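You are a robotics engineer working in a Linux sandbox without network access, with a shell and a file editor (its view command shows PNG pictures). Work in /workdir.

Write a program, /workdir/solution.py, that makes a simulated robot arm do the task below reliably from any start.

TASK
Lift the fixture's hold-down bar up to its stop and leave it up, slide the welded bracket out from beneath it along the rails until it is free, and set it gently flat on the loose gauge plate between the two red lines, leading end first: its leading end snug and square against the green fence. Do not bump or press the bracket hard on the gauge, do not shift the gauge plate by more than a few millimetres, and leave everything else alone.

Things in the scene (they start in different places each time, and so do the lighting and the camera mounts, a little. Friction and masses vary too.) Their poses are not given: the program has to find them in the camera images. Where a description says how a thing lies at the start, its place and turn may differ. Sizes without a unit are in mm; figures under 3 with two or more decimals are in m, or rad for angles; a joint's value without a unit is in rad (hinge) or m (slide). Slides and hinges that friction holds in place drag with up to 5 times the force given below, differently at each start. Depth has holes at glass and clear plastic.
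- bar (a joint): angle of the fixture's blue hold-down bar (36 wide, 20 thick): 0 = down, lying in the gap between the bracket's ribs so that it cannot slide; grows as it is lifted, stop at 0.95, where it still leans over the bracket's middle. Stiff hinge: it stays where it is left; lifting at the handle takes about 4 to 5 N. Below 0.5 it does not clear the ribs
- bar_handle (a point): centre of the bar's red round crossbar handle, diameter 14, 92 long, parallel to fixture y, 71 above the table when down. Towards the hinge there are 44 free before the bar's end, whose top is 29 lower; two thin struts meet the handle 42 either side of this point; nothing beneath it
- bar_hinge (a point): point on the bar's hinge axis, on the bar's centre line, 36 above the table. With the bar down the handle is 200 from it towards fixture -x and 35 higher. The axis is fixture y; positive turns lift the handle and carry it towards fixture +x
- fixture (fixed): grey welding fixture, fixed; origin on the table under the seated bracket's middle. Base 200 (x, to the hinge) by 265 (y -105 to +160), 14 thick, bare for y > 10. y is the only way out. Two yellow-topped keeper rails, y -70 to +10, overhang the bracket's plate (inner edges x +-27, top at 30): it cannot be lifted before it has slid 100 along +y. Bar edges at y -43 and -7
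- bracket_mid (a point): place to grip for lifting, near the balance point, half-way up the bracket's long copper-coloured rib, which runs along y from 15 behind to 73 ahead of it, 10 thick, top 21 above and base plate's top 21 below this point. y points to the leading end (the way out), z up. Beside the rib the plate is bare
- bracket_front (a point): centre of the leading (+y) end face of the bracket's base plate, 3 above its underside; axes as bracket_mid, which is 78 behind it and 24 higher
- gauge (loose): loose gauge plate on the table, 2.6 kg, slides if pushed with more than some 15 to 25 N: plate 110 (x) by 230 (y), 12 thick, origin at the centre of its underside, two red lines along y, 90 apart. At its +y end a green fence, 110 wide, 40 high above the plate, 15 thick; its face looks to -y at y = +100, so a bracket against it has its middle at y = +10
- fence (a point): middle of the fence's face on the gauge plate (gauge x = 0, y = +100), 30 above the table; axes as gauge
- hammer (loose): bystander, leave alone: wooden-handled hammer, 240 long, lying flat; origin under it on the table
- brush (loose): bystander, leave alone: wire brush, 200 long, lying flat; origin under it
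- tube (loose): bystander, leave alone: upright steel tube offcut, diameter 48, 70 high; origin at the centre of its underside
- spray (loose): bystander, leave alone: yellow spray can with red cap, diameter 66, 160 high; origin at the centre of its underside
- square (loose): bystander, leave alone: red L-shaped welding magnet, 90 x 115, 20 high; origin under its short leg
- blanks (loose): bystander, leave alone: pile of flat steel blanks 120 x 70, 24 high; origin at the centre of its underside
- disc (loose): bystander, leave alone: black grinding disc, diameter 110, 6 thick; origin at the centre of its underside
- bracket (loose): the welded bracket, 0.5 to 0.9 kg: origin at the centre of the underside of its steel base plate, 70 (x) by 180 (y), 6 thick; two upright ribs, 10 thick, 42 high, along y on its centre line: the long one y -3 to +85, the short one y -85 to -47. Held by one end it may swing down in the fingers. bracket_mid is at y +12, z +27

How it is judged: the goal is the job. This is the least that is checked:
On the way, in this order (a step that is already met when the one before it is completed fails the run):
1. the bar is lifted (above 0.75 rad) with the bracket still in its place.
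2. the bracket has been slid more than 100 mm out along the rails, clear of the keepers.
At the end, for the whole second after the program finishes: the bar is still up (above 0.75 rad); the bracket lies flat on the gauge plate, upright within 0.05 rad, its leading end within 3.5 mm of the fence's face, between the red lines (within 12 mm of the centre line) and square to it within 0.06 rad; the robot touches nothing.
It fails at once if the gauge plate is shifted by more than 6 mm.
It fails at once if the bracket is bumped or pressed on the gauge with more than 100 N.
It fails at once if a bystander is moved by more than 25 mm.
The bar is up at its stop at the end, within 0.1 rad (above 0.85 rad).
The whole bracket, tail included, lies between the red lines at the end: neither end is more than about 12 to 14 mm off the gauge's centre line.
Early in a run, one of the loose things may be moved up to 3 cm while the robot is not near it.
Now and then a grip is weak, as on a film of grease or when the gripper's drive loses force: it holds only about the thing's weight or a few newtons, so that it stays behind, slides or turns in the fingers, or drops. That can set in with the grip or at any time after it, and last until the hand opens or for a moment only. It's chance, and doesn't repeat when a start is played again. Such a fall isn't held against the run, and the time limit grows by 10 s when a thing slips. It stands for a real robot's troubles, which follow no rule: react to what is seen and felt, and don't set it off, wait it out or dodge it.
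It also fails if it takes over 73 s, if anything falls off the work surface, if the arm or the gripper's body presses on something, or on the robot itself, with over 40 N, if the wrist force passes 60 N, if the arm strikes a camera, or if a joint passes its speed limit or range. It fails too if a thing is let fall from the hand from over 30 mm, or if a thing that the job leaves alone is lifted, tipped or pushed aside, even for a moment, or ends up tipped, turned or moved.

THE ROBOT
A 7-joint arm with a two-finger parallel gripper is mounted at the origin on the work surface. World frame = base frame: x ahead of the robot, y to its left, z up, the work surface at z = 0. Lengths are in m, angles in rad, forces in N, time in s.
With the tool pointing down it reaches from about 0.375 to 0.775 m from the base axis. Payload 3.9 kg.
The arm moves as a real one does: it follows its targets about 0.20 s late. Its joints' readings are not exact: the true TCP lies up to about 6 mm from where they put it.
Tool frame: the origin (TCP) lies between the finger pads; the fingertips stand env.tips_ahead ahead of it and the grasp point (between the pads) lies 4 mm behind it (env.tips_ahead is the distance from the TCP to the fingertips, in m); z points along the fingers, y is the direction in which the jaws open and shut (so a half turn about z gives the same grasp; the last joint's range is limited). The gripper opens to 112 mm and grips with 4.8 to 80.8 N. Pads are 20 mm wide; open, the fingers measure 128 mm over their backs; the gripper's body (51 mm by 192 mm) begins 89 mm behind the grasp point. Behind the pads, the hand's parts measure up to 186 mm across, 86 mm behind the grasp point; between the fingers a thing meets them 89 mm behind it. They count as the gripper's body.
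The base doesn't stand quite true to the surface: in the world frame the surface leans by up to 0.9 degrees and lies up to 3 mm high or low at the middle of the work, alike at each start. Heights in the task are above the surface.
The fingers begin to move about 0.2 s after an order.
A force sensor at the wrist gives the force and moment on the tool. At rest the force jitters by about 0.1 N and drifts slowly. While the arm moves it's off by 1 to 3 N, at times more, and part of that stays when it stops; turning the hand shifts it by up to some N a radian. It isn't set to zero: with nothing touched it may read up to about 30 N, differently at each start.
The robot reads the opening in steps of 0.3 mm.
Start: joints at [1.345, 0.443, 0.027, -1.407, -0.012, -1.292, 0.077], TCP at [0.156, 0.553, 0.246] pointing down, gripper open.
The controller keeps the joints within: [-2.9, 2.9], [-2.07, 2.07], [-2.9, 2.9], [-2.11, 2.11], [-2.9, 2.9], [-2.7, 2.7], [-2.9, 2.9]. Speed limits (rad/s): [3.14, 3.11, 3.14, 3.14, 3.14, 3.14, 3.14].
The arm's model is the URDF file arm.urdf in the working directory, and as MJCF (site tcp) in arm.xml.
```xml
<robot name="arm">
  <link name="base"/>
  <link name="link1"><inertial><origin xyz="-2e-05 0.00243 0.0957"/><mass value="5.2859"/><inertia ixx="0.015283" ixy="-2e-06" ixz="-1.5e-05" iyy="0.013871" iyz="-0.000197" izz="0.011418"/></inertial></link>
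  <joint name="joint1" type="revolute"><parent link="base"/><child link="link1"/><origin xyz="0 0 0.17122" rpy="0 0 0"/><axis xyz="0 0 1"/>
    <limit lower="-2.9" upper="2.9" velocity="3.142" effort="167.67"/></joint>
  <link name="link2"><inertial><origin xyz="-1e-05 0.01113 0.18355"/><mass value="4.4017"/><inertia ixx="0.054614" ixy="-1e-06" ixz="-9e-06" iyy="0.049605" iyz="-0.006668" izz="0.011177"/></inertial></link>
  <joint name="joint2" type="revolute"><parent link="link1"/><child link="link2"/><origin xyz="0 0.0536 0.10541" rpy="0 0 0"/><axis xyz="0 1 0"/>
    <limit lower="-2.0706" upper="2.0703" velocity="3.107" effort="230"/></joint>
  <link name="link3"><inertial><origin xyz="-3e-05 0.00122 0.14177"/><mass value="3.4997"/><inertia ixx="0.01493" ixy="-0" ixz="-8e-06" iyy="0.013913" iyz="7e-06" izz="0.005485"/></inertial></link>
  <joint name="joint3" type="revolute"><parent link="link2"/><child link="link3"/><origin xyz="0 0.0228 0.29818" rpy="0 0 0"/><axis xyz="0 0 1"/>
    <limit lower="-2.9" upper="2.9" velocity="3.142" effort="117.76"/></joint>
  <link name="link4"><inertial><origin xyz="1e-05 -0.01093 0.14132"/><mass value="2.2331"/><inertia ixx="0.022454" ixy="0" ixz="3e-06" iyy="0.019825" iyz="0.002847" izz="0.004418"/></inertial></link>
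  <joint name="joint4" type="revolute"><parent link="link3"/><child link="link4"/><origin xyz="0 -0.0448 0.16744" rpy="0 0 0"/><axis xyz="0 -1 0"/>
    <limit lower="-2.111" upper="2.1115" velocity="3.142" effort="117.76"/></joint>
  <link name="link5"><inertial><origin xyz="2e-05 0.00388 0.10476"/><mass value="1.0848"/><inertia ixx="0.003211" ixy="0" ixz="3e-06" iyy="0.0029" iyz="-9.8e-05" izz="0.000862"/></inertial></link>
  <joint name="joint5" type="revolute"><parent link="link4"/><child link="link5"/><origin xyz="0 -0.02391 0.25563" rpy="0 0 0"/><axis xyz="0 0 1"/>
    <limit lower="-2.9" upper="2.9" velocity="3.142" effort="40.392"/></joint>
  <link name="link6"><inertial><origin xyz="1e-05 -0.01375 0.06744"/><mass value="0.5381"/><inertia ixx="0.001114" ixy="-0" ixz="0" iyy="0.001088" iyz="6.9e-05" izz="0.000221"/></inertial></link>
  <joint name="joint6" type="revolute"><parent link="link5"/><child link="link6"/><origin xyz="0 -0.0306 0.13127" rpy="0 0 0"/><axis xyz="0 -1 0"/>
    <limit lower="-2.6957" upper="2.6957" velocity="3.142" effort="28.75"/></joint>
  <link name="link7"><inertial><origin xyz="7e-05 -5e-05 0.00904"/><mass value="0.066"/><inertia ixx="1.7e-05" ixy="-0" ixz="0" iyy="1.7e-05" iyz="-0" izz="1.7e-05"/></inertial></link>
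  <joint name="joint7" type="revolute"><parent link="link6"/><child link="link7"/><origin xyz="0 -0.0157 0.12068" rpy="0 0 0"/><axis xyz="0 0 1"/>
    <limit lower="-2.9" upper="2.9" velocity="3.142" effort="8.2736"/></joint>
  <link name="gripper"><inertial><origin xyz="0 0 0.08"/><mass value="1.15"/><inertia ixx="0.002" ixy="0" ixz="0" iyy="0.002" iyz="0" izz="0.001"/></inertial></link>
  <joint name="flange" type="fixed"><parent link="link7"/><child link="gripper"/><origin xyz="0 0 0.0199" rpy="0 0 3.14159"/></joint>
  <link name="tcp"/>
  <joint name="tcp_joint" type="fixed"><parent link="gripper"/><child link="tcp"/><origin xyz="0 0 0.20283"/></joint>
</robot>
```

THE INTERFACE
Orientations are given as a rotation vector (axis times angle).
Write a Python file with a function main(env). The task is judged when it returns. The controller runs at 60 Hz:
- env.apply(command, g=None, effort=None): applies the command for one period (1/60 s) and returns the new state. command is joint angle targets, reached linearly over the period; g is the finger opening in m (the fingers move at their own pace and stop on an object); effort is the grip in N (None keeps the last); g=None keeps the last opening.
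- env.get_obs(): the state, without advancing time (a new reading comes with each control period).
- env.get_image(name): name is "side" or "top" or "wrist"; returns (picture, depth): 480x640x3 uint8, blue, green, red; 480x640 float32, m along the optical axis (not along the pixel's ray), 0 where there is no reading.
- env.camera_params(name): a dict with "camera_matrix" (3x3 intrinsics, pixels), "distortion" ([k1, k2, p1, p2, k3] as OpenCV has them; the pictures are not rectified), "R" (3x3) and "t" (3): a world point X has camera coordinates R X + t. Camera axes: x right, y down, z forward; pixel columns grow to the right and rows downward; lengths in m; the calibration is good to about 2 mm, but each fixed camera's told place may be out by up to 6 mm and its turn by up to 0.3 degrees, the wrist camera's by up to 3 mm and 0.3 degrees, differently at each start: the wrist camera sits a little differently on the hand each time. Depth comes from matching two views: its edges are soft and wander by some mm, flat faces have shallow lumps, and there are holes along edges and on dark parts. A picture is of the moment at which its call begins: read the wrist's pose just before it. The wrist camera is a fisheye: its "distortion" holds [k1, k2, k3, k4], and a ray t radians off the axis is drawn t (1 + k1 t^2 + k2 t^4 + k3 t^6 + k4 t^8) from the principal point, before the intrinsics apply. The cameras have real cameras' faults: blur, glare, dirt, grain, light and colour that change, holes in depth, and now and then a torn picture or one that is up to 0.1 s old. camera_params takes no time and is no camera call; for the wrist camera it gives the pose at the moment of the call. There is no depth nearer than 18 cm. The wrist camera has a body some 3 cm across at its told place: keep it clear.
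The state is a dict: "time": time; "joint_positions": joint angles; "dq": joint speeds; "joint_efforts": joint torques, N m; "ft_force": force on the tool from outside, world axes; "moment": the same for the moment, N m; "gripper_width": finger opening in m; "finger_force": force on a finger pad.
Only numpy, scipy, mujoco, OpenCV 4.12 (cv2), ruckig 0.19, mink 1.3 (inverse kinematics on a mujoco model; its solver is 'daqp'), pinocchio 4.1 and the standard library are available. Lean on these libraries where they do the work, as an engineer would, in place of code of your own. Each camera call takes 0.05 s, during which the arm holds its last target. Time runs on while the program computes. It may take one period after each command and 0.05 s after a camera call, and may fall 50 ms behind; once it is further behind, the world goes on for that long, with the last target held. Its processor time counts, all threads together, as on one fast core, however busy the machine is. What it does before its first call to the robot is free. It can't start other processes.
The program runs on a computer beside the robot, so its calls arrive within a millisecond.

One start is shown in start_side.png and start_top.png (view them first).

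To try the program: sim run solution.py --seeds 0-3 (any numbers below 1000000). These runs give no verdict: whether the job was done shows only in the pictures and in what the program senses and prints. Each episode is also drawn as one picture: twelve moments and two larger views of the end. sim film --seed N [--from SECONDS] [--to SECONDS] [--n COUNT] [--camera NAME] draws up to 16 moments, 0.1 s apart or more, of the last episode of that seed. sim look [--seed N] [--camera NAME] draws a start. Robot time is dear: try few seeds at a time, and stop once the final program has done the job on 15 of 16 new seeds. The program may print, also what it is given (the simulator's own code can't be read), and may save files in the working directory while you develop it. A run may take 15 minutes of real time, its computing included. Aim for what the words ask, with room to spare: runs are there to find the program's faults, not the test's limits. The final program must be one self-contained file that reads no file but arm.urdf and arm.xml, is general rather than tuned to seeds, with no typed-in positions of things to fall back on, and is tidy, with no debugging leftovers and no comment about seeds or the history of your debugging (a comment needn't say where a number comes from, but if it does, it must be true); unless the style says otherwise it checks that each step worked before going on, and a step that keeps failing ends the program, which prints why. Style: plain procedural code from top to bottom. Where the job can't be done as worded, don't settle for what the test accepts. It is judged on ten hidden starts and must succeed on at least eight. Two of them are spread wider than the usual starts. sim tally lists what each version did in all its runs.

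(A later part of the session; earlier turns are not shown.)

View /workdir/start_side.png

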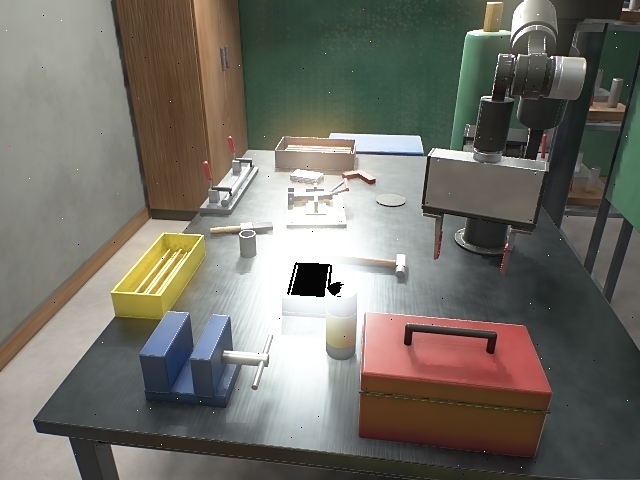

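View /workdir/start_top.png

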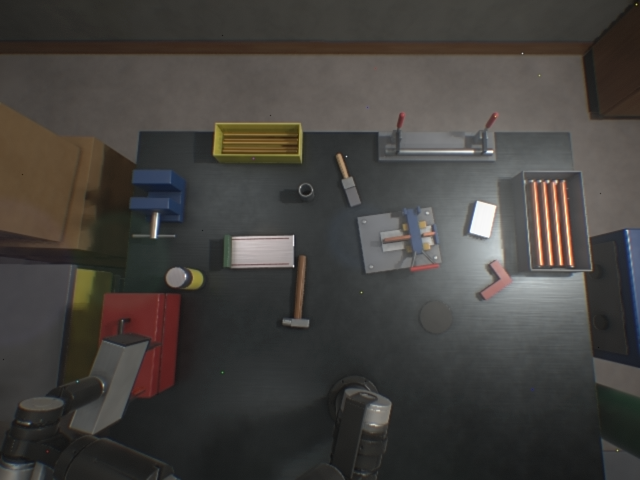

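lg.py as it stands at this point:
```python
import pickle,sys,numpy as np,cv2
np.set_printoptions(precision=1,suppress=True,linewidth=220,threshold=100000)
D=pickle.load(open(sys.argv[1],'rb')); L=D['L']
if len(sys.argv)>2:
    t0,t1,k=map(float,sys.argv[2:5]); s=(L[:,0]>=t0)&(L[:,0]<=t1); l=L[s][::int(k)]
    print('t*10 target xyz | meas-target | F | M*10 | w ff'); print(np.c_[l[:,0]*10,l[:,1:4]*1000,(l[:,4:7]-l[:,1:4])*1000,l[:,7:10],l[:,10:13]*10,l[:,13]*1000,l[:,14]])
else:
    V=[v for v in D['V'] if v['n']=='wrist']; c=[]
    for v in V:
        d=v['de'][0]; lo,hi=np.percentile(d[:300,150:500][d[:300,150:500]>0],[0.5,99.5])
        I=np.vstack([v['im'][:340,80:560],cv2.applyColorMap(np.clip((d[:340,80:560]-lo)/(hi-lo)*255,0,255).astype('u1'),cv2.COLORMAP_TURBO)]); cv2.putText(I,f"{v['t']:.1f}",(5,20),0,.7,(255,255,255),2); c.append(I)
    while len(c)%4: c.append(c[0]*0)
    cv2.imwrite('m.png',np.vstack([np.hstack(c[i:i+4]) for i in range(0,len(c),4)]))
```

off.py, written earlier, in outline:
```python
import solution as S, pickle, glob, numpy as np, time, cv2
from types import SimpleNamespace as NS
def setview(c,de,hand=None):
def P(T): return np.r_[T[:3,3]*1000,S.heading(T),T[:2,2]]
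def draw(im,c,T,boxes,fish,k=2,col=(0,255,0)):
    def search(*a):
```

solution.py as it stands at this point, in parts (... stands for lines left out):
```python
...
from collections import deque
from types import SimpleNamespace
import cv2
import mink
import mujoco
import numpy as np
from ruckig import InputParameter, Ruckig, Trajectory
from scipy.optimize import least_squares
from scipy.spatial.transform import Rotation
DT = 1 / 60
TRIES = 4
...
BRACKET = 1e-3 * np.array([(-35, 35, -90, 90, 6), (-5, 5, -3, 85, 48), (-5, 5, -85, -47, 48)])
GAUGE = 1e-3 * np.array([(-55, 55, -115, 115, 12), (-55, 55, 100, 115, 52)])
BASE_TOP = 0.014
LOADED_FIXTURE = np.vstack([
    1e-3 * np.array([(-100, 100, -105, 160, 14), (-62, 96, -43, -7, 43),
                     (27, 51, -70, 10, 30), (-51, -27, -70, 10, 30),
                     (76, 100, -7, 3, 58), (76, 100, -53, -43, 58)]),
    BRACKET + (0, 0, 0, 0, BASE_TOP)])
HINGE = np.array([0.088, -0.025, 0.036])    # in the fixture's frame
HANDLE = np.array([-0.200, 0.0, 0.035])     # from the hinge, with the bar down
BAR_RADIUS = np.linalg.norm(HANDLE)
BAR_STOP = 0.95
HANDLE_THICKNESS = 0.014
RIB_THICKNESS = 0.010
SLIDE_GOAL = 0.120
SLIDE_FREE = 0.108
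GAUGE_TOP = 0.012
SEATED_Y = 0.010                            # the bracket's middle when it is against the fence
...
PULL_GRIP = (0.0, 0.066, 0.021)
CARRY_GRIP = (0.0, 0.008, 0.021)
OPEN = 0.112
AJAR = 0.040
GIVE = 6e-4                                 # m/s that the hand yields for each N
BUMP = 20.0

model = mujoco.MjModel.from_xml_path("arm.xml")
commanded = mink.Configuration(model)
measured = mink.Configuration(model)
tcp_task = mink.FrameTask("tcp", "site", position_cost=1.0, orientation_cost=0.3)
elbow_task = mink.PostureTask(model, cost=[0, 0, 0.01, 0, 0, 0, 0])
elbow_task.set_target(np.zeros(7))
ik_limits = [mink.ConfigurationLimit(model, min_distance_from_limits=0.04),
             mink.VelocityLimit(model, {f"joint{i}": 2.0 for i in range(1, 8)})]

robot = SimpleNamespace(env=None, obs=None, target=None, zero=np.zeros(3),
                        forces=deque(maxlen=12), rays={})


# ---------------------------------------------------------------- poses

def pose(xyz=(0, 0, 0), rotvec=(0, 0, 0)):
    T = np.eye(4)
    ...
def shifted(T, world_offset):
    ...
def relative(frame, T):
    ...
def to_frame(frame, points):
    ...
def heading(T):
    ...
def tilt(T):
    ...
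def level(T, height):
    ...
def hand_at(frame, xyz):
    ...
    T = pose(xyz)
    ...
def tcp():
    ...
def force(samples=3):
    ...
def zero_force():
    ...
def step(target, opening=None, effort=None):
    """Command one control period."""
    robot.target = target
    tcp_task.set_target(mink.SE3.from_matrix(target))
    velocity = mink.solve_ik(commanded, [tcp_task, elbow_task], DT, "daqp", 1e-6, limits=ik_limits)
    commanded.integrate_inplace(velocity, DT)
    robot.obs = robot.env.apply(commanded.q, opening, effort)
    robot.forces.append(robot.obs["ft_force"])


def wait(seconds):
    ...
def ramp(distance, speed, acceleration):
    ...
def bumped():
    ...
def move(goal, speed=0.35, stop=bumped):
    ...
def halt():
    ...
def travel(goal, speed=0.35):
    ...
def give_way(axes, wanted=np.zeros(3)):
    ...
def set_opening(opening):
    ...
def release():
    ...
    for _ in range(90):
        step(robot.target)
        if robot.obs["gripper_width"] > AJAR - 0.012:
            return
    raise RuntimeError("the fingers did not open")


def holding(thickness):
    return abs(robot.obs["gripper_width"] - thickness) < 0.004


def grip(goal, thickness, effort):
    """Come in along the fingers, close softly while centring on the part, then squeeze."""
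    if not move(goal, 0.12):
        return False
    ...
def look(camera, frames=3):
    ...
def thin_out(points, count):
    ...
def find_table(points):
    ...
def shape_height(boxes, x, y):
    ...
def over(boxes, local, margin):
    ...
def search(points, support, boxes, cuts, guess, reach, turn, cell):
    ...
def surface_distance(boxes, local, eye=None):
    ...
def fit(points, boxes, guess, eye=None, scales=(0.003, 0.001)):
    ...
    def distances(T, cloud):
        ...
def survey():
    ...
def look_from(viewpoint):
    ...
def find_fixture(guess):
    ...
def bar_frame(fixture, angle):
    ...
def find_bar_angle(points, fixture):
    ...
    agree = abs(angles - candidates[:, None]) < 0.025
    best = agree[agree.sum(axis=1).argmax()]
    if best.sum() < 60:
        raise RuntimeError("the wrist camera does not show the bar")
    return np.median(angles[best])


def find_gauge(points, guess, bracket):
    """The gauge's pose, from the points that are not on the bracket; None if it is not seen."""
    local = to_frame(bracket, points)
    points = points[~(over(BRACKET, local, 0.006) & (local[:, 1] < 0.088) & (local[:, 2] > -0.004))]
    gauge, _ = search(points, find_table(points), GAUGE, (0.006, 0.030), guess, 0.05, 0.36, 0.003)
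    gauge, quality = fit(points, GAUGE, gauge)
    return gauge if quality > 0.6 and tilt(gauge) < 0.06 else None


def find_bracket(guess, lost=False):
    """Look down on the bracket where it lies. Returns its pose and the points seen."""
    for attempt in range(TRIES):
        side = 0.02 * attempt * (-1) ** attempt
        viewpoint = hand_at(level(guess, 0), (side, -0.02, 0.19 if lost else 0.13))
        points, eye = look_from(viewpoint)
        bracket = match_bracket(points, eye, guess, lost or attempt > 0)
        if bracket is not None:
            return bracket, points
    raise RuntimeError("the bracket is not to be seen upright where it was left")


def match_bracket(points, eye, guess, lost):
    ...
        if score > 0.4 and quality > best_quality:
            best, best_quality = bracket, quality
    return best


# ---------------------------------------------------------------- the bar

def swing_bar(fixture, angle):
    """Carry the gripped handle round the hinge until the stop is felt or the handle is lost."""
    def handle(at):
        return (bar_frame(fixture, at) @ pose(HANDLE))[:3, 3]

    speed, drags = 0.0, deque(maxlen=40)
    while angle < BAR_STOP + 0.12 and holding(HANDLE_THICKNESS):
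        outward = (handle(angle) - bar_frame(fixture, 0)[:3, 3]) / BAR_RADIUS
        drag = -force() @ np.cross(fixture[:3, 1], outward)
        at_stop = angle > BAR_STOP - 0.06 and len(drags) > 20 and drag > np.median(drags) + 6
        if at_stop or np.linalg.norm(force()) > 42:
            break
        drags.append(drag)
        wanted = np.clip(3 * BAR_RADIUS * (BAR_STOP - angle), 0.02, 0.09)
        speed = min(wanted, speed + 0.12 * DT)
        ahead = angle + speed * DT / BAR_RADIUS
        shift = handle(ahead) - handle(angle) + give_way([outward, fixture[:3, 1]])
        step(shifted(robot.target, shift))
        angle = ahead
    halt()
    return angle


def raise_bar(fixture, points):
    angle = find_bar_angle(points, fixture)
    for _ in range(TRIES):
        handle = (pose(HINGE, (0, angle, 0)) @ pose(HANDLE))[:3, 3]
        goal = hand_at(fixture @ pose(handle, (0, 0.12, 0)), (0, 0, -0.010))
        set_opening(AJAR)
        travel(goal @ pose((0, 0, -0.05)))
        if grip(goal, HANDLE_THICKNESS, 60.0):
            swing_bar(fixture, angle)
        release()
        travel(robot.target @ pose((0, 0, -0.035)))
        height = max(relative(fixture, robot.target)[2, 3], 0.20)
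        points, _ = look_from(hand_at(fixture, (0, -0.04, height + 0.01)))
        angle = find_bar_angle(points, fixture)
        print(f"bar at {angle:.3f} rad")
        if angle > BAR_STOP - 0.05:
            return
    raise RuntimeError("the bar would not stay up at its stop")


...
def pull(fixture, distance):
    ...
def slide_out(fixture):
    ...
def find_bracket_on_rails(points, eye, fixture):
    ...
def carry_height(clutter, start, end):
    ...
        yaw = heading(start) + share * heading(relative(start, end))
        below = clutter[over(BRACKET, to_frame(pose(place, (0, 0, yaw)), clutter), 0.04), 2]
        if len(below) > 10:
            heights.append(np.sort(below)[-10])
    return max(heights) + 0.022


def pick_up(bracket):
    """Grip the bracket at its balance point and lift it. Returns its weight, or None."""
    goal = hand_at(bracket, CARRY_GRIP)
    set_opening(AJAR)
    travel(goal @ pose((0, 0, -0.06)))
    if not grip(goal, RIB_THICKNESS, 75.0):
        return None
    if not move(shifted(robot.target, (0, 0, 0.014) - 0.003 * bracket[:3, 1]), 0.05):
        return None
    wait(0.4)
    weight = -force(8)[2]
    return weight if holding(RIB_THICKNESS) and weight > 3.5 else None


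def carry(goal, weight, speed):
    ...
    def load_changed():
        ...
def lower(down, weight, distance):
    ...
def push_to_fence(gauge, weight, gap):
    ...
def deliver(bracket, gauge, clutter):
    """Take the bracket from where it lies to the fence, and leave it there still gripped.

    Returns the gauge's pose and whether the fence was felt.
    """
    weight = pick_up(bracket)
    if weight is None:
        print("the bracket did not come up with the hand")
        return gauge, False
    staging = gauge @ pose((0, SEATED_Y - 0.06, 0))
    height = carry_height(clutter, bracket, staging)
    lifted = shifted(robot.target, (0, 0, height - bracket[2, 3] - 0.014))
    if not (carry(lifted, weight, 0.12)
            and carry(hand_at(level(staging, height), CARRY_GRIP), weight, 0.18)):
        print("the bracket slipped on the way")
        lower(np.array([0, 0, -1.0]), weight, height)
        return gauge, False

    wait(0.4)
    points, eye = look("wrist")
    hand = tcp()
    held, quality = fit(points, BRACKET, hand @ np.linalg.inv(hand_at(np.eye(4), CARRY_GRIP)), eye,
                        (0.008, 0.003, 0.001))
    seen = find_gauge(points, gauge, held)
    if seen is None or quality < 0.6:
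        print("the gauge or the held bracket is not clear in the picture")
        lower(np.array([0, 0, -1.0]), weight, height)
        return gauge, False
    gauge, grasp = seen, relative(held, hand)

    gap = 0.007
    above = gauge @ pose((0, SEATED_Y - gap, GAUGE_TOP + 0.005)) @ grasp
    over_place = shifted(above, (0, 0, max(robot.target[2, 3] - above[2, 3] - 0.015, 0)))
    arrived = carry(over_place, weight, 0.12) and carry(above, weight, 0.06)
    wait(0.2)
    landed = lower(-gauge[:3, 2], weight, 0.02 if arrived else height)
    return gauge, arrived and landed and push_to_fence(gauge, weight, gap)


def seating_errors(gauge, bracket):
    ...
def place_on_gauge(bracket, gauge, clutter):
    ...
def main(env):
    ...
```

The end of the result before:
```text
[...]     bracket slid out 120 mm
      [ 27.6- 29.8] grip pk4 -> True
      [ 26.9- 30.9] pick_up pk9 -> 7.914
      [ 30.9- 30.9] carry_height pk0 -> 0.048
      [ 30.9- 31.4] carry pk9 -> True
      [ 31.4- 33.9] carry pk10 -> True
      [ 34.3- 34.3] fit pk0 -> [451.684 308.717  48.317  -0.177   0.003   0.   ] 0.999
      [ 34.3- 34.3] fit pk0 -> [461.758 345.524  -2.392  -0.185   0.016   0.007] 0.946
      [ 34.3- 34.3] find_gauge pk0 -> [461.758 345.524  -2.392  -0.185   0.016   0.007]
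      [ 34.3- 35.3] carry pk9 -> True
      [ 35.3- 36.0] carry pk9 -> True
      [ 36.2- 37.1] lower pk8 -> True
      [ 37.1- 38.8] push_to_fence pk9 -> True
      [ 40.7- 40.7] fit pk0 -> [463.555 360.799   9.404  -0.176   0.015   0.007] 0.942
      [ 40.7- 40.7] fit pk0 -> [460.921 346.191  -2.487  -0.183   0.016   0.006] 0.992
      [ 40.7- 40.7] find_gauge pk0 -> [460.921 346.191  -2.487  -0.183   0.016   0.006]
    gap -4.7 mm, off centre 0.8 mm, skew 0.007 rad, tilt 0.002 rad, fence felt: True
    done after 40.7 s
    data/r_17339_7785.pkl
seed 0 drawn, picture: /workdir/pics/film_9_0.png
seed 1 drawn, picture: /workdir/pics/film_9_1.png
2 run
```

```bash
cd /workdir; python3 lg.py data/r_17339_7785.pkl 15.8 17.6 6;python3 lg.py data/r_17339_7785.pkl 29.5 39.5 6; python3 lg.py data/r_17339_7785.pkl
```

View /workdir/m.png

View /workdir/pics/film_9_0.png

```text
t*10 target xyz | meas-target | F | M*10 | w ff
[[ 158.1  556.3 -115.2   34.9    0.4    0.3    0.3    2.2    0.2    0.6   -1.1   -4.    -0.5   14.2    1. ]
 [ 159.1  556.4 -115.2   34.9    0.5    0.2    0.1    1.6    0.     5.3   -1.4   -3.4    1.2   10.    18.5]
 [ 160.1  556.5 -115.2   34.9    0.5    0.2    0.1    1.2   -0.2    6.    -1.1   -2.8    0.9   10.    35.6]
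 [ 161.1  556.5 -115.2   34.9    0.3    0.2    0.1   -0.1   -0.3    2.1   -0.7    0.4   -0.1   10.    21.9]
 [ 162.1  556.5 -115.2   34.9    0.3    0.2    0.1   -0.1   -0.2    2.    -0.8    0.4   -0.1   10.    21.4]
 [ 163.1  556.6 -115.2   34.9    0.3    0.2   -0.2    2.3   -0.1    2.2   -1.4   -4.5   -0.1   10.    21.4]
 [ 164.1  556.7 -115.1   35.     0.     0.2   -0.5    2.    -0.4    2.4   -1.4   -4.4    0.    10.    21.4]
 [ 165.1  556.9 -113.8   35.2   -0.2   -1.2   -0.7    2.    -0.4    2.4   -1.3   -4.2    0.1   10.    21.4]
 [ 166.1  557.4 -110.5   35.3   -0.7   -4.2   -0.9    0.5   -2.3    0.8   -5.3   -1.     0.1   10.    21.4]
 [ 167.1  557.9 -105.2   35.4   -0.9   -7.8   -0.9   -0.3   -2.4   -0.2   -5.6    0.6   -0.8   10.    21.4]
 [ 168.1  558.5  -98.4   35.4   -1.1  -10.9   -1.    -0.8   -1.8   -0.8   -5.1    0.9   -0.9   10.    21.4]
 [ 169.1  559.1  -91.4   35.3   -0.7  -12.4   -0.9    0.7   -2.5    0.5   -5.4   -0.1   -0.8   10.    21.4]
 [ 170.1  559.8  -84.5   35.4   -1.2  -12.7   -1.5    0.5   -2.2    1.3   -5.2   -1.2   -0.4   10.    21.4]
 [ 171.1  560.4  -77.5   35.5   -2.   -12.7   -2.1    0.9   -1.8    0.4   -5.5   -3.6    0.1   10.    21.4]
 [ 172.1  561.1  -70.5   35.5   -2.4  -12.7   -2.5    1.2   -1.3   -0.5   -5.3   -4.6    0.1   10.    21.4]
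 [ 173.1  561.9  -63.6   35.5   -3.   -12.8   -2.4    1.2   -2.1   -1.6   -4.7   -2.3   -0.5    9.7   21.4]
 [ 174.1  562.5  -56.6   35.4   -2.9  -12.9   -1.5    1.1   -1.9   -1.2   -0.5   -5.8   -0.5    8.3   16.4]
 [ 175.1  559.9  -68.3   34.     0.9    5.4    0.7    0.7    1.9   -0.1    1.1   -0.5   -0.7    1.1    0. ]]
t*10 target xyz | meas-target | F | M*10 | w ff
[[295.1 560.6 -52.8  33.9   0.5  -0.2   0.1   1.4  -0.2   1.5  -1.4  -2.8  -1.    9.7  61.1]
 [296.1 560.7 -52.8  33.9   0.4  -0.2   0.1   1.5  -0.3   1.4  -1.5  -3.   -1.    9.7  75. ]
 [297.1 560.8 -52.8  33.9   0.3  -0.2   0.1   1.5  -0.2   1.4  -1.5  -3.   -0.9   9.7  75. ]
 [298.1 560.8 -52.8  33.9   0.2  -0.2   0.1   1.4  -0.2   1.4  -1.4  -3.   -1.    9.7  75. ]
 [299.1 560.8 -52.9  34.3   0.2  -0.1  -0.2   1.5  -0.2   1.7  -1.3  -3.   -0.9   9.7  75. ]
 [300.1 560.8 -53.3  36.2   0.2   0.3  -2.2   1.2   0.5   8.6  -0.1  -2.4  -1.    9.7  75. ]
 [301.1 560.7 -54.1  40.    0.2   1.1  -6.    3.3   0.    6.4  -0.8  -7.3  -0.7   9.7  75. ]
 [302.1 560.7 -55.   44.2  -1.2   2.  -10.1   3.    0.5   5.5  -1.   -8.5  -0.2   9.7  75. ]
 [303.1 560.6 -55.6  47.   -3.8   2.7 -12.5   1.    0.1  -8.3  -0.6  -1.8  -0.7   9.7  75. ]
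 [304.1 560.6 -55.8  47.9  -5.7   3.  -10.5  -0.1   0.7  -9.   -0.5   1.2  -0.8   9.7  75. ]
 [305.1 560.6 -55.8  47.9  -2.8   2.9  -5.6   0.5  -0.2  -7.7  -0.7  -0.9  -0.8   9.7  75. ]
 [306.1 560.6 -55.8  47.9  -1.2   2.2  -2.5   0.3   0.3  -7.1  -0.5  -0.5  -0.8   9.7  75. ]
 [307.1 560.6 -55.8  47.9  -0.8   1.2  -1.2  -0.5   0.1  -7.7  -0.7  -0.1  -0.7   9.7  75. ]
 [308.1 560.6 -55.8  47.9  -0.6   0.5  -0.7  -0.2  -0.3  -7.6  -0.7  -0.1  -0.8   9.7  75. ]
 [309.1 560.6 -55.8  48.   -0.4   0.1  -0.5   0.3  -0.   -8.   -0.7  -0.1  -0.8   9.7  75. ]
 [310.1 560.6 -55.8  50.5  -0.3  -0.1  -2.8   0.1  -0.1  -8.2  -0.6  -0.2  -0.8   9.7  75. ]
 [311.1 560.6 -55.8  57.3  -0.4  -0.2  -8.5   0.2   0.1  -9.1  -0.6  -0.1  -0.8   9.7  75. ]
 [312.1 560.6 -55.8  64.7  -0.5  -0.2 -12.4  -0.3   0.6  -8.9  -0.6   0.1  -0.7   9.7  75. ]
 [313.1 560.6 -55.8  68.6  -0.2  -0.2  -9.9  -0.    0.4  -8.3  -0.6  -0.   -0.7   9.7  75. ]
 [314.1 560.6 -55.8  69.    0.4  -0.2  -4.1  -0.2  -0.2  -6.5  -0.6  -0.1  -0.8   9.7  75. ]
 [315.1 560.1 -53.9  69.    1.   -2.1  -0.9  -0.2   0.   -7.4  -0.6  -0.1  -0.7   9.7  75. ]
 [316.1 557.8 -45.9  69.    2.9 -10.1  -0.1  -0.6  -0.1  -8.1  -0.6   0.5  -0.7   9.7  75. ]
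 [317.1 553.7 -31.2  69.    7.4 -23.5   1.    1.1  -1.7  -7.8  -3.   -3.1  -0.7   9.7  75. ]
 [318.1 548.9 -13.9  69.    8.6 -31.7   1.1  -1.2  -1.9  -7.9  -2.7   0.2  -0.7   9.7  75. ]
 [319.1 544.1   3.5  69.    8.9 -33.7   0.6   0.5  -0.6  -8.2  -1.3  -0.1  -0.8   9.7  75. ]
 [320.1 539.2  20.8  69.    9.3 -33.8   0.7  -1.2  -0.8  -8.5  -0.5  -0.   -0.8   9.7  75. ]
 [321.1 534.4  38.1  69.    9.6 -33.9   0.9  -0.2   0.1  -8.9  -0.6  -0.1  -0.8   9.7  75. ]
 [322.1 529.5  55.5  69.    9.7 -34.    0.9  -1.1  -0.4  -7.9  -0.6   0.1  -0.8   9.7  75. ]
 [323.1 524.7  72.8  69.    9.8 -34.1   1.   -0.4   0.1  -7.9  -0.5   0.1  -0.7   9.7  75. ]
 [324.1 519.9  90.1  69.    9.9 -34.1   1.   -0.    1.1  -8.5  -0.6   0.1  -0.8   9.7  75. ]
 [325.1 515.  107.5  69.    9.9 -34.2   1.    0.5  -0.9  -8.2  -0.6   0.1  -0.8   9.7  75. ]
 [326.1 510.2 124.8  69.   10.  -34.2   1.    0.3  -0.7  -8.6  -0.6   0.1  -0.8   9.7  75. ]
 [327.1 505.3 142.2  69.   10.  -34.2   1.   -0.7  -0.7  -8.1  -0.6   0.2  -0.8   9.7  75. ]
 [328.1 500.5 159.5  69.   10.1 -34.2   1.1   0.4   0.5  -7.4  -0.6   0.2  -0.8   9.7  75. ]
 [329.1 495.7 176.8  69.   10.1 -34.2   1.1   0.1   1.   -6.   -0.6   0.2  -0.9   9.7  75. ]
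 [330.1 490.8 194.2  69.    9.9 -34.3   1.1  -2.1   1.3  -6.2  -0.5   0.   -0.7   9.7  75. ]
 [331.1 486.  211.5  69.    9.  -34.7   1.1  -1.   -0.3  -8.4  -0.6   0.1  -0.8   9.7  75. ]
 [332.1 481.1 228.8  69.    7.9 -35.2   1.2  -0.9  -1.4  -8.6  -1.2   1.3  -0.8   9.7  75. ]
 [333.1 476.3 246.2  69.    8.9 -34.7   2.8   0.4  -1.5  -7.4  -0.8   0.6  -0.8   9.7  75. ]
 [334.1 471.4 263.5  69.   10.3 -33.9   4.2  -0.5   0.8  -9.1  -0.5  -0.   -0.7   9.7  75. ]
 [335.1 466.6 280.8  69.   10.2 -33.8   4.4  -0.9  -0.8  -7.3  -0.9   0.6  -0.9   9.7  75. ]
 [336.1 461.8 298.   69.   10.  -33.6   4.3  -0.4   0.   -7.7  -0.8   0.6  -0.8   9.7  75. ]
 [337.1 458.1 311.2  69.    8.9 -29.5   4.4   0.6   2.4  -7.8  -0.5   0.7  -0.9   9.7  75. ]
 [338.1 456.3 317.7  69.    6.1 -20.    4.3  -0.3   1.6  -8.5   0.3   1.   -0.8   9.7  75. ]
 [339.1 456.1 318.6  69.    3.1  -9.1   3.6  -1.4   0.5  -7.5   1.1   1.   -0.8   9.7  75. ]
 [340.1 456.1 318.6  69.    1.1  -3.2   2.   -0.3   0.1  -8.4   0.5   0.9  -0.8   9.7  75. ]
 [341.1 456.1 318.6  69.    0.3  -1.4   0.9  -0.6   0.2  -8.3  -0.4   0.7  -0.9   9.7  75. ]
 [342.1 456.1 318.6  69.    0.2  -0.9   0.4  -0.3  -0.2  -7.9  -0.6   0.5  -0.9   9.7  75. ]
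 [343.1 456.1 318.6  69.    0.3  -0.7   0.2  -0.4  -0.3  -7.9  -0.7   0.4  -0.9   9.7  75. ]
 [346.6 456.3 319.3  68.8  -0.1  -1.    0.3  -0.1  -0.3  -7.6  -0.7   0.5  -0.8   9.7  75. ]
 [347.6 457.5 323.6  67.1  -1.3  -5.    1.9  -0.6  -1.1  -7.8  -1.2   0.6  -0.8   9.7  75. ]
 [348.6 460.1 332.2  63.8  -3.1 -11.6   4.6  -0.3  -1.6  -8.   -1.8   0.7  -0.8   9.7  75. ]
 [349.6 463.2 342.9  59.8  -4.4 -17.    6.9  -0.7  -1.6  -7.2  -1.7   0.7  -0.8   9.7  75. ]
 [350.6 465.8 351.9  56.3  -4.3 -17.6   7.    0.3  -0.6  -8.4  -1.    0.3  -0.8   9.7  75. ]
 [351.6 467.3 356.8  54.4  -3.  -13.2   4.9  -0.   -1.7  -8.   -0.4  -0.4  -0.8   9.7  75. ]
 [352.6 467.6 357.9  54.   -1.7  -6.5   1.8   0.1  -0.   -8.7   0.7  -0.   -0.9   9.7  75. ]
 [353.6 467.6 357.9  53.8  -0.8  -2.5   0.3  -0.3   0.7  -8.8   0.3  -0.1  -0.8   9.7  75. ]
 [354.6 467.6 357.9  51.8  -0.3  -1.    2.   -0.3   0.1  -7.6  -0.3   0.1  -0.8   9.7  75. ]
 [355.6 467.6 357.9  47.4  -0.2  -0.7   5.9   0.2  -0.   -7.4  -0.2  -0.3  -0.8   9.7  75. ]
 [356.6 467.6 357.9  41.9  -0.6  -1.    9.4  -1.   -1.   -7.6  -1.8   1.3  -0.9   9.7  75. ]
 [357.6 467.6 357.9  37.6   1.    0.5  10.1   0.1  -0.1  -7.7  -0.3  -0.1  -0.9   9.7  75. ]
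 [358.6 467.6 357.9  35.6   2.    1.3   7.5   0.3   0.9  -7.9   0.2  -0.7  -0.9   9.7  75. ]
 [359.6 467.6 357.9  35.4   1.    0.4   3.3  -0.6  -0.3  -7.3  -0.8   0.3  -0.8   9.7  75. ]
 [360.6 467.6 357.9  35.4   0.5  -0.    1.1  -0.2  -0.2  -8.2  -0.6   0.2  -0.9   9.7  75. ]
 [361.6 467.6 357.9  35.4   0.5  -0.    0.5  -0.3   0.1  -8.2  -0.6   0.   -0.9   9.7  75. ]
 [362.6 467.6 357.9  34.6   0.5  -0.1   1.2  -0.4   0.1  -7.8  -0.5   0.1  -0.8   9.7  75. ]
 [363.6 467.5 357.9  33.8   0.5  -0.    1.8  -0.5  -0.2  -7.5  -0.6   0.2  -0.8   9.7  75. ]
 [364.6 467.5 357.9  33.    0.4  -0.1   1.7  -0.3  -0.4  -7.5  -0.6   0.   -0.9   9.7  75. ]
 [365.6 467.5 357.8  32.2   0.1  -0.1   1.5  -0.5   0.3  -8.4  -0.2   0.4  -0.9   9.7  75. ]
 [366.6 467.5 357.8  31.4   0.1  -0.1   1.4  -0.3  -0.4  -7.9  -0.6  -0.   -0.9   9.7  75. ]
 [367.6 467.5 357.8  30.6   0.1  -0.1   1.5  -0.2  -0.3  -7.8  -0.5   0.   -0.8   9.7  75. ]
 [368.6 467.5 357.8  29.8   0.1  -0.1   1.5  -0.   -0.8  -8.1  -1.3  -0.5  -0.8   9.7  75. ]
 [369.6 467.5 357.8  29.   -0.1   0.2   1.6  -0.8  -1.   -0.3  -2.2   1.9  -0.9   9.7  75. ]
 [370.6 467.3 358.   30.6   0.    0.   -0.   -0.9  -1.8   2.1  -3.6   2.   -0.9   9.7  75. ]
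 [371.6 467.4 358.4  30.9  -0.1  -0.4  -0.4  -1.   -1.8   2.2  -3.7   2.   -0.9   9.7  75. ]
 [372.6 467.5 358.9  31.4  -0.2  -0.9  -0.8  -1.   -1.7   2.   -3.7   2.   -0.9   9.7  75. ]
 [373.6 467.6 359.4  31.8  -0.3  -1.4  -1.3  -1.   -1.7   2.1  -3.7   2.   -0.6   9.7  75. ]
 [374.6 467.7 359.9  32.3  -0.5  -1.7  -1.7   1.2  -1.6   0.8  -3.5  -1.7  -0.8   9.7  75. ]
 [375.6 467.8 360.4  32.6  -0.8  -1.7  -2.   -0.   -0.6  -4.8  -2.2   0.4  -0.8   9.7  75. ]
 [376.6 467.9 360.9  32.6  -1.1  -1.6  -1.5  -0.3  -0.3  -8.   -0.8   0.4  -0.8   9.7  75. ]
 [377.6 468.  361.4  32.4  -0.8  -1.2  -0.6   0.2  -0.2  -8.2  -0.5   0.   -0.8   9.7  75. ]
 [378.6 468.1 361.9  32.3  -0.5  -1.1  -0.3  -0.1  -0.   -7.9  -0.5  -0.   -0.8   9.7  75. ]
 [379.6 468.2 362.4  32.2  -0.5  -1.1  -0.3  -0.4   0.2  -7.8  -0.6   0.1  -0.8   9.7  75. ]
 [380.6 468.3 362.9  32.   -0.3  -1.1  -0.1  -0.3   0.2  -8.3  -0.6   0.   -0.8   9.7  75. ]
 [381.6 468.4 363.3  31.9  -0.2  -1.1   0.1  -0.3   0.1  -8.   -0.5  -0.   -0.8   9.7  75. ]
 [382.6 468.4 363.8  31.7  -0.2  -1.    0.2   0.3  -0.   -8.1  -0.6  -0.   -0.9   9.7  75. ]
 [383.6 468.5 364.3  31.5  -0.2  -1.1   0.2   0.2  -1.2  -7.5  -2.3   0.3  -1.2   9.7  75. ]
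 [384.6 468.6 364.8  31.4  -0.4  -1.5   0.1  -0.2  -2.   -7.5  -4.9   0.6  -1.6   9.7  75. ]
 [385.6 468.7 365.3  31.3  -0.6  -1.9   0.1  -0.4  -3.5  -7.3  -8.4   1.3  -2.    9.7  75. ]
 [386.6 468.8 365.8  31.2  -0.8  -2.2  -0.1  -1.   -5.5  -6.7 -12.8   2.   -2.5   9.7  75. ]
 [387.6 468.  363.6  31.1  -0.    0.2  -0.2  -0.7  -4.3  -6.6 -10.1   1.5  -2.2   9.7  75. ]
 [388.6 468.  363.6  31.1  -0.    0.2  -0.2  -0.7  -4.2  -7.1  -9.8   1.3  -2.1   9.7  40. ]
 [389.6 468.  363.6  31.1  -0.    0.2  -0.2  -0.5  -4.1  -7.2  -9.8   1.5  -2.2   9.7  40. ]
 [390.6 468.  363.6  31.1   0.3   1.3   0.2  -0.2   0.7   0.2  -0.2  -0.1  -0.8  17.7   0. ]
 [391.6 468.  363.6  31.1   0.2   1.4   0.2  -0.    0.2   0.7  -0.8  -0.1  -0.9  29.4   0. ]
 [392.6 468.  363.6  32.5   0.2   1.4  -1.2  -0.1   0.3   0.6  -0.8   0.   -0.8  38.5   0. ]
 [393.6 468.  363.6  40.5   0.2   1.4  -9.2  -0.2   0.2   0.5  -0.8   0.   -0.9  39.9   0. ]
 [394.6 468.  363.6  55.3  -1.3   0.2 -23.3  -0.3   1.3  -0.9  -0.9   0.1  -0.8  39.9   0. ]]
```

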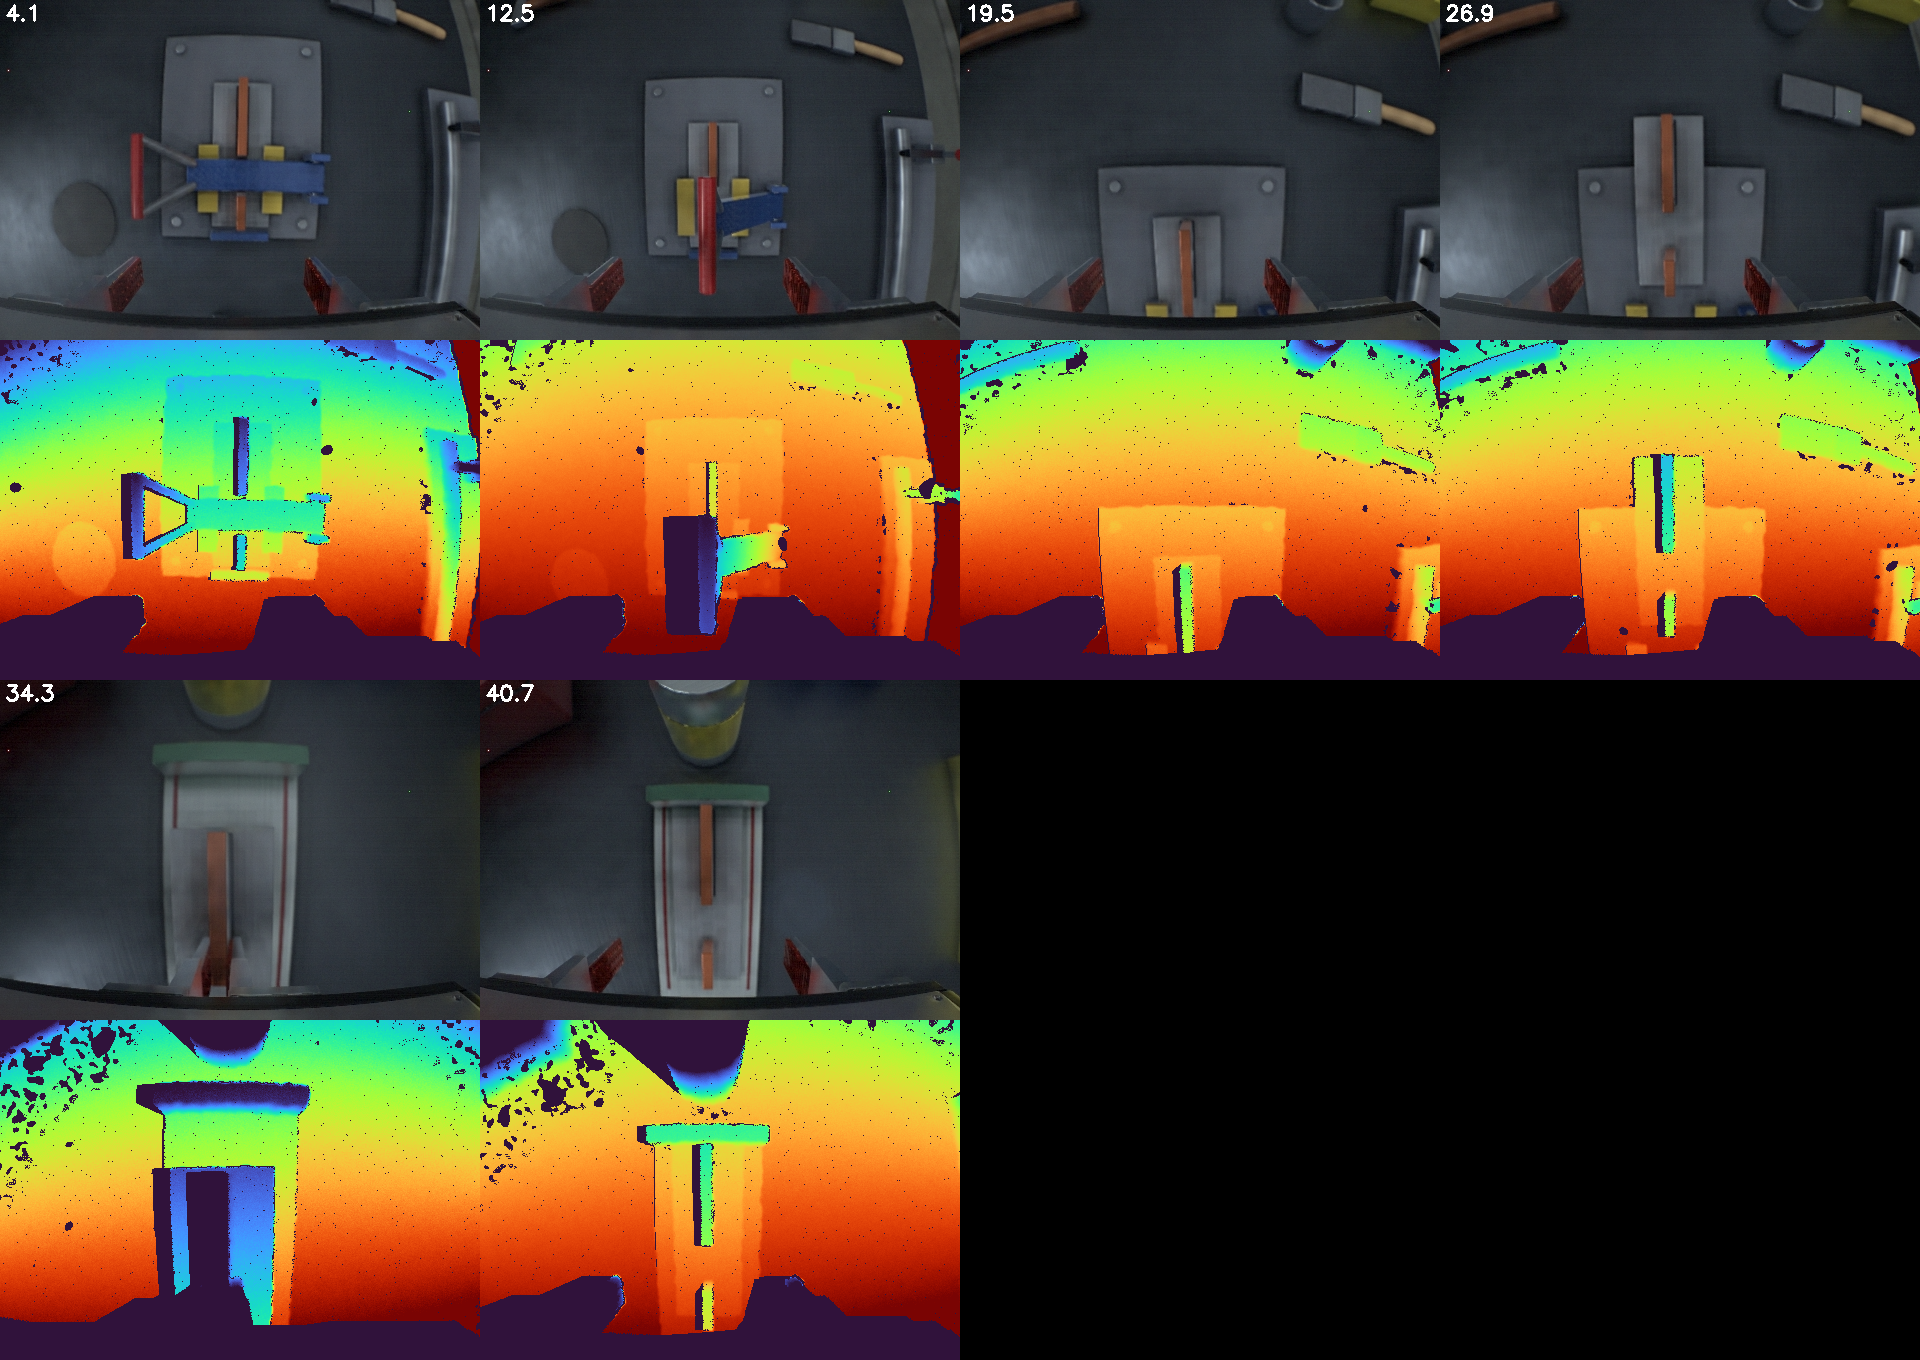

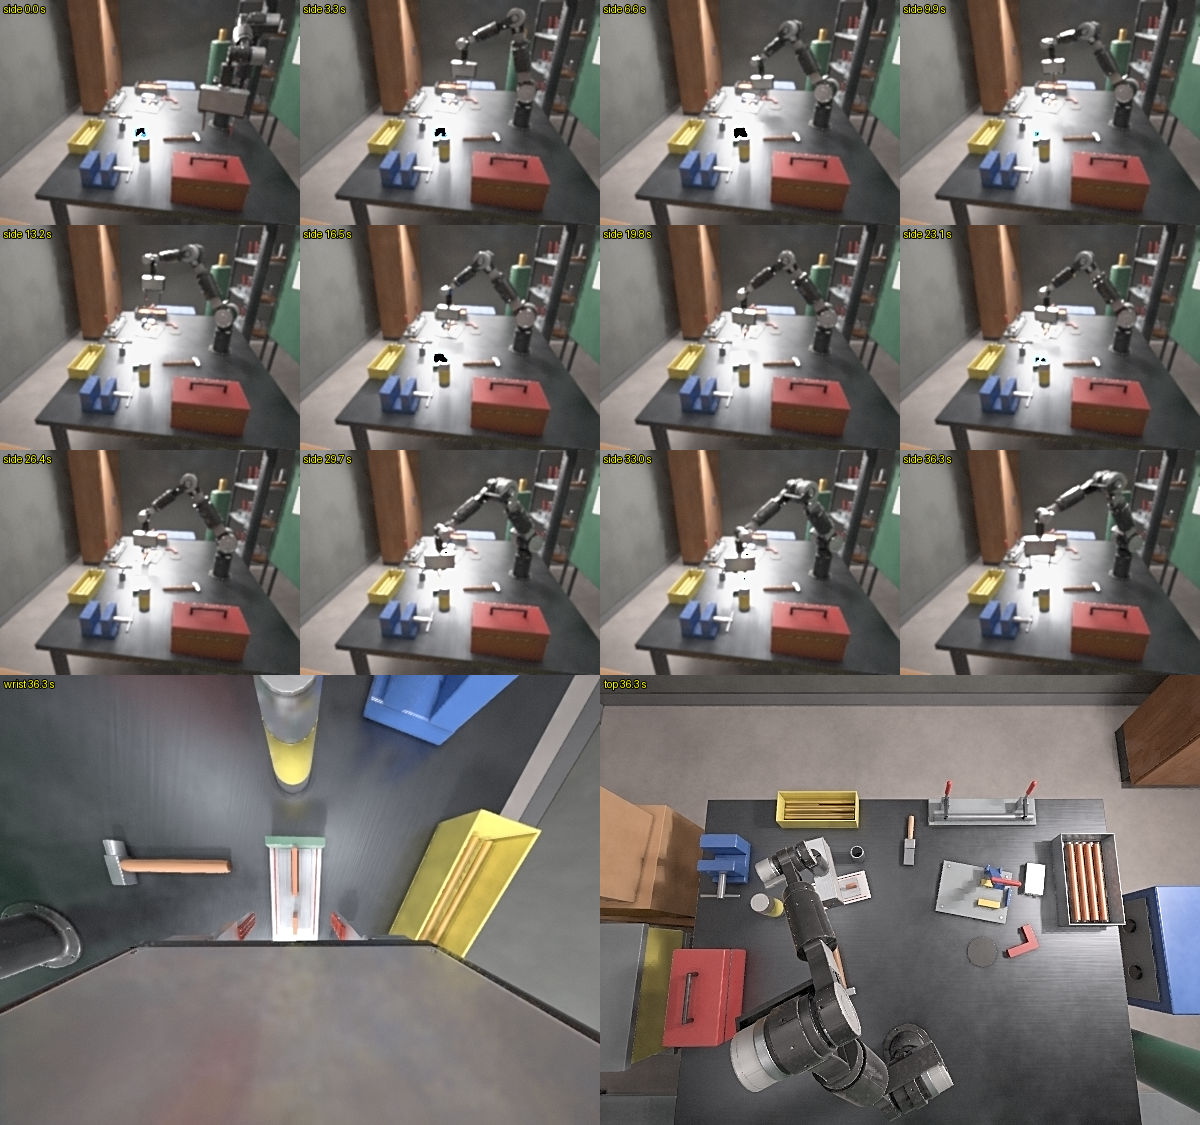

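```bash
cd /workdir; python3 - <<'E'
s=open('solution.py').read()
def R(a,b):
    global s
    assert a in s,a
    s=s.replace(a,b)
def between(a,b,new):
    global s
    i=s.index(a); j=s.index(b,i); s=s[:i]+new+s[j:]
R("orientation_cost=0.3","orientation_cost=0.1"); R("[0, 0, 0.01, 0, 0, 0, 0]","[0, 0, 0.003, 0, 0, 0, 0]")
R("target=None, zero=np.zeros(3),","target=None, effort=0.0, zero=np.zeros(3),")
R("    robot.target = target\n","    robot.target, robot.effort = target, effort or robot.effort\n")
R("""def holding(thickness):
    return abs(robot.obs["gripper_width"] - thickness) < 0.004
""","""def in_fingers(thickness):
    return abs(robot.obs["gripper_width"] - thickness) < 0.004


def holding(thickness):
    return in_fingers(thickness) and robot.obs["finger_force"] > 0.6 * robot.effort
""")
R("GAUGE, (0.006, 0.030), guess, 0.05","GAUGE, (0.006, 0.021), guess, 0.05")
between("def swing_bar","def raise_bar",'''def swing_bar(fixture, angle):
    """Carry the gripped handle round the hinge until the stop is felt or the handle is lost."""
    def handle(at):
        return (bar_frame(fixture, at) @ pose(HANDLE))[:3, 3]

    axis = fixture[:3, 1]
    hinge = bar_frame(fixture, 0)[:3, 3] + tcp()[:3, 3] - handle(angle)    # as the TCP circles it
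    down = fixture[:3, :3] @ HANDLE / BAR_RADIUS
    speed, drags = 0.0, deque(maxlen=40)
    while angle < BAR_STOP + 0.25 and holding(HANDLE_THICKNESS):
        outward = (tcp()[:3, 3] - hinge) / BAR_RADIUS
        reached = np.arctan2(np.cross(down, outward) @ axis, down @ outward)
        drag = -force() @ np.cross(axis, outward)
        at_stop = reached > BAR_STOP - 0.03 and len(drags) > 20 and drag > np.median(drags) + 5
        if at_stop or reached > BAR_STOP + 0.08 or np.linalg.norm(force()) > 42:
            break
        drags.append(drag)
        speed = min(np.clip(3 * BAR_RADIUS * (BAR_STOP - angle), 0.02, 0.09), speed + 0.12 * DT)
        ahead = angle + speed * DT / BAR_RADIUS
        step(shifted(robot.target, handle(ahead) - handle(angle) + give_way([outward, axis])))
        angle = ahead
    halt()


''')
between("def pick_up","def main",'''def bracket_in(hand):
    """Where the bracket is in a carrying hand if it has not slipped."""
    return hand @ np.linalg.inv(hand_at(np.eye(4), CARRY_GRIP))


def look_at_load():
    """The held bracket's pose, or None if it is not seen in the fingers, and the points seen."""
    points, eye = look("wrist")
    held, quality = fit(points, BRACKET, bracket_in(tcp()), eye, (0.008, 0.003, 0.001))
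    slip = relative(bracket_in(tcp()), held)
    return held if quality > 0.6 and np.linalg.norm(slip[:3, 3]) < 0.03 else None, points


def load_sits_right():
    held, _ = look_at_load()
    if held is None:
        return False
    slip = relative(bracket_in(tcp()), held)
    return slip[2, 3] > -0.009 and tilt(slip) < 0.08


def pick_up(bracket):
    """Grip the bracket at its balance point and lift it. Returns its weight, or None."""
    goal = hand_at(bracket, CARRY_GRIP)
    set_opening(AJAR)
    travel(goal @ pose((0, 0, -0.06)))
    if not grip(goal, RIB_THICKNESS, 75.0):
        return None
    if not move(shifted(robot.target, (0, 0, 0.016) - 0.003 * bracket[:3, 1]), 0.05):
        return None
    wait(0.45)
    weight = -force(8)[2]
    return weight if holding(RIB_THICKNESS) and weight > 3.0 and load_sits_right() else None


def carry(goal, weight, speed):
    """Move the held bracket. False if it slipped or came up against something."""
    def load_changed():
        return not holding(RIB_THICKNESS) or np.linalg.norm(force(10) + (0, 0, weight)) > 0.6 * weight

    for _ in range(TRIES):
        if move(goal, speed, load_changed):
            return True
        wait(0.3)                           # the force reads true only at rest
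        if load_changed() or not load_sits_right():
            break
    return False


def lower(weight, speed, fence_way=None):
    """Lower the bracket until its weight is borne, leaning lightly along `fence_way` if given."""
    while force()[2] < -0.2 * weight and in_fingers(RIB_THICKNESS) and robot.target[2, 3] > 0:
        lean = 0 if fence_way is None else give_way([fence_way], -3.0 * fence_way)
        step(shifted(robot.target, np.array([0, 0, -speed * DT]) + lean))
    halt()


def push_to_fence(along, distance):
    """Creep forward until the fence is felt."""
    before = force(12)
    for _ in range(round(distance / (0.006 * DT))):
        step(shifted(robot.target, along * 0.006 * DT))
        if (before - force()) @ along > 3.0:
            return True
        if not holding(RIB_THICKNESS):
            break
    return False


def deliver(bracket, gauge, clutter):
    """Take the bracket from where it lies to the fence, or set it down short if it slips.

    Returns the gauge's pose and whether the bracket was felt to meet the fence.
    """
    def set_down(reason):
        print(reason)
        lower(weight, 0.02)
        return gauge, False

    weight = pick_up(bracket)
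    if weight is None:
        weight = 3.0
        return set_down("the bracket did not come up squarely with the hand")

    staging = gauge @ pose((0, SEATED_Y - 0.06, 0))
    height = carry_height(clutter, bracket, staging)
    lifted = shifted(robot.target, (0, 0, height - bracket_in(robot.target)[2, 3]))
    staged = hand_at(level(staging, height), CARRY_GRIP)
    if not (carry(lifted, weight, 0.12) and carry(staged, weight, 0.18)):
        return set_down("the bracket slipped on the way")

    # One picture gives both the gauge and the held bracket, so the camera's own error drops out.
    wait(0.4)
    held, points = look_at_load()
    seen = None if held is None else find_gauge(points, gauge, held)
    if seen is None:
        return set_down("the gauge or the held bracket is not clear in the picture")
    gauge, grasp = seen, relative(held, tcp())

    hover = gauge @ pose((0, SEATED_Y - 0.007, GAUGE_TOP + 0.004)) @ grasp
    above = shifted(hover, (0, 0, max(robot.target[2, 3] - hover[2, 3] - 0.012, 0)))
    if not (carry(above, weight, 0.12) and carry(hover, weight, 0.06)):
        return set_down("the bracket slipped over the gauge")
    wait(0.4)
    if not push_to_fence(gauge[:3, 1], 0.015):
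        return set_down("the fence was not felt")
    lower(weight, 0.006, gauge[:3, 1])
    return gauge, True


def seating_errors(points, eye, gauge, bracket):
    """The leading end's gap to the fence, the ends' distance off centre, the skew and the tilt."""
    off_fence = to_frame(gauge, points)[:, 1] < GAUGE[1, 2] - 0.010
    local = relative(gauge, fit(points[off_fence], BRACKET, bracket, eye)[0])
    front, tail = (local @ (0, y, 0, 1) for y in BRACKET[0, [3, 2]])
    return np.array([GAUGE[1, 2] - front[1], max(abs(front[0]), abs(tail[0])),
                     abs(heading(local)), tilt(local)])


def place_on_gauge(bracket, gauge, clutter):
    for _ in range(TRIES):
        gauge, fence_felt = deliver(bracket, gauge, clutter)
        guess = bracket_in(tcp())
        release()
        travel(robot.target @ pose((0, 0, -0.05)), 0.2)
        bracket, points, eye = find_bracket(guess, lost=not fence_felt)
        seen = find_gauge(points, gauge, bracket) if fence_felt else None
        if seen is not None:
            gauge = seen
            errors = seating_errors(points, eye, gauge, bracket)
            print("gap {:.4f} m, off centre {:.4f} m, skew {:.3f} rad, tilt {:.3f} rad".format(*errors))
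            if all(errors < (0.0025, 0.007, 0.035, 0.035)):
                return
    raise RuntimeError("the bracket could not be seated against the fence")


''')
R("Returns its pose and the points seen.\"\"\"\n    for attempt","Returns its pose and the view.\"\"\"\n    for attempt")
R("            return bracket, points\n","            return bracket, points, eye\n")
open('solution.py','w').write(s)
E
cat > off2.py <<'E'
from off import *
import sys
rng=np.random.default_rng(1)
for f in sys.argv[1:]:
    D=pickle.load(open(f,'rb')); print(f)
    ev=[e for e in D['EV'] if e[0]=='find_gauge']
    for e in ev:
        v=[v for v in D['V'] if abs(v['t']-e[1])<.01][0]; de=np.sort(v['de'],axis=0)[1]
        setview(v['c'],de,(v['hand'][:3,3],v['hand'][:3,:3])); p,eye=S.look('wrist')
        g,b=e[3]; G=S.find_gauge(p,g,b); out=[]
        for _ in range(12):
            r=S.find_gauge(p,G@S.pose((*rng.uniform(-.045,.045,2),0),(0,0,rng.uniform(-.3,.3))),b); out.append(P(S.relative(G,r)) if r is not None else np.full(6,np.nan))
        print(e[1],P(G),np.abs(out).max(0))
    print(S.seating_errors(p,eye,G,b))
E
OMP_NUM_THREADS=1 python3 off2.py data/r_17339_7785.pkl data/r_17321_7784.pkl
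```

```text
data/r_17339_7785.pkl
34.3083 [461.7576 345.5238  -2.3915  -0.1847   0.0162   0.0073] [0.3323 0.0277 0.0208 0.0019 0.0005 0.0003]
40.7417 [460.9208 346.1906  -2.4875  -0.1828   0.0163   0.0065] [0.1374 0.0835 0.007  0.0013 0.0002 0.0002]
[0.0007 0.0007 0.0064 0.0016]
data/r_17321_7784.pkl
28.6333 [563.3318 258.3874  -1.971    0.2569   0.0192   0.0046] [ 0.2962 14.9562  0.0209  0.0011  0.0003  0.0003]
34.7167 [562.4058 259.3778  -2.2464   0.258    0.0174   0.0054] [0.1483 0.0891 0.0203 0.0022 0.0002 0.0003]
[0.0006 0.0019 0.0123 0.0024]
```

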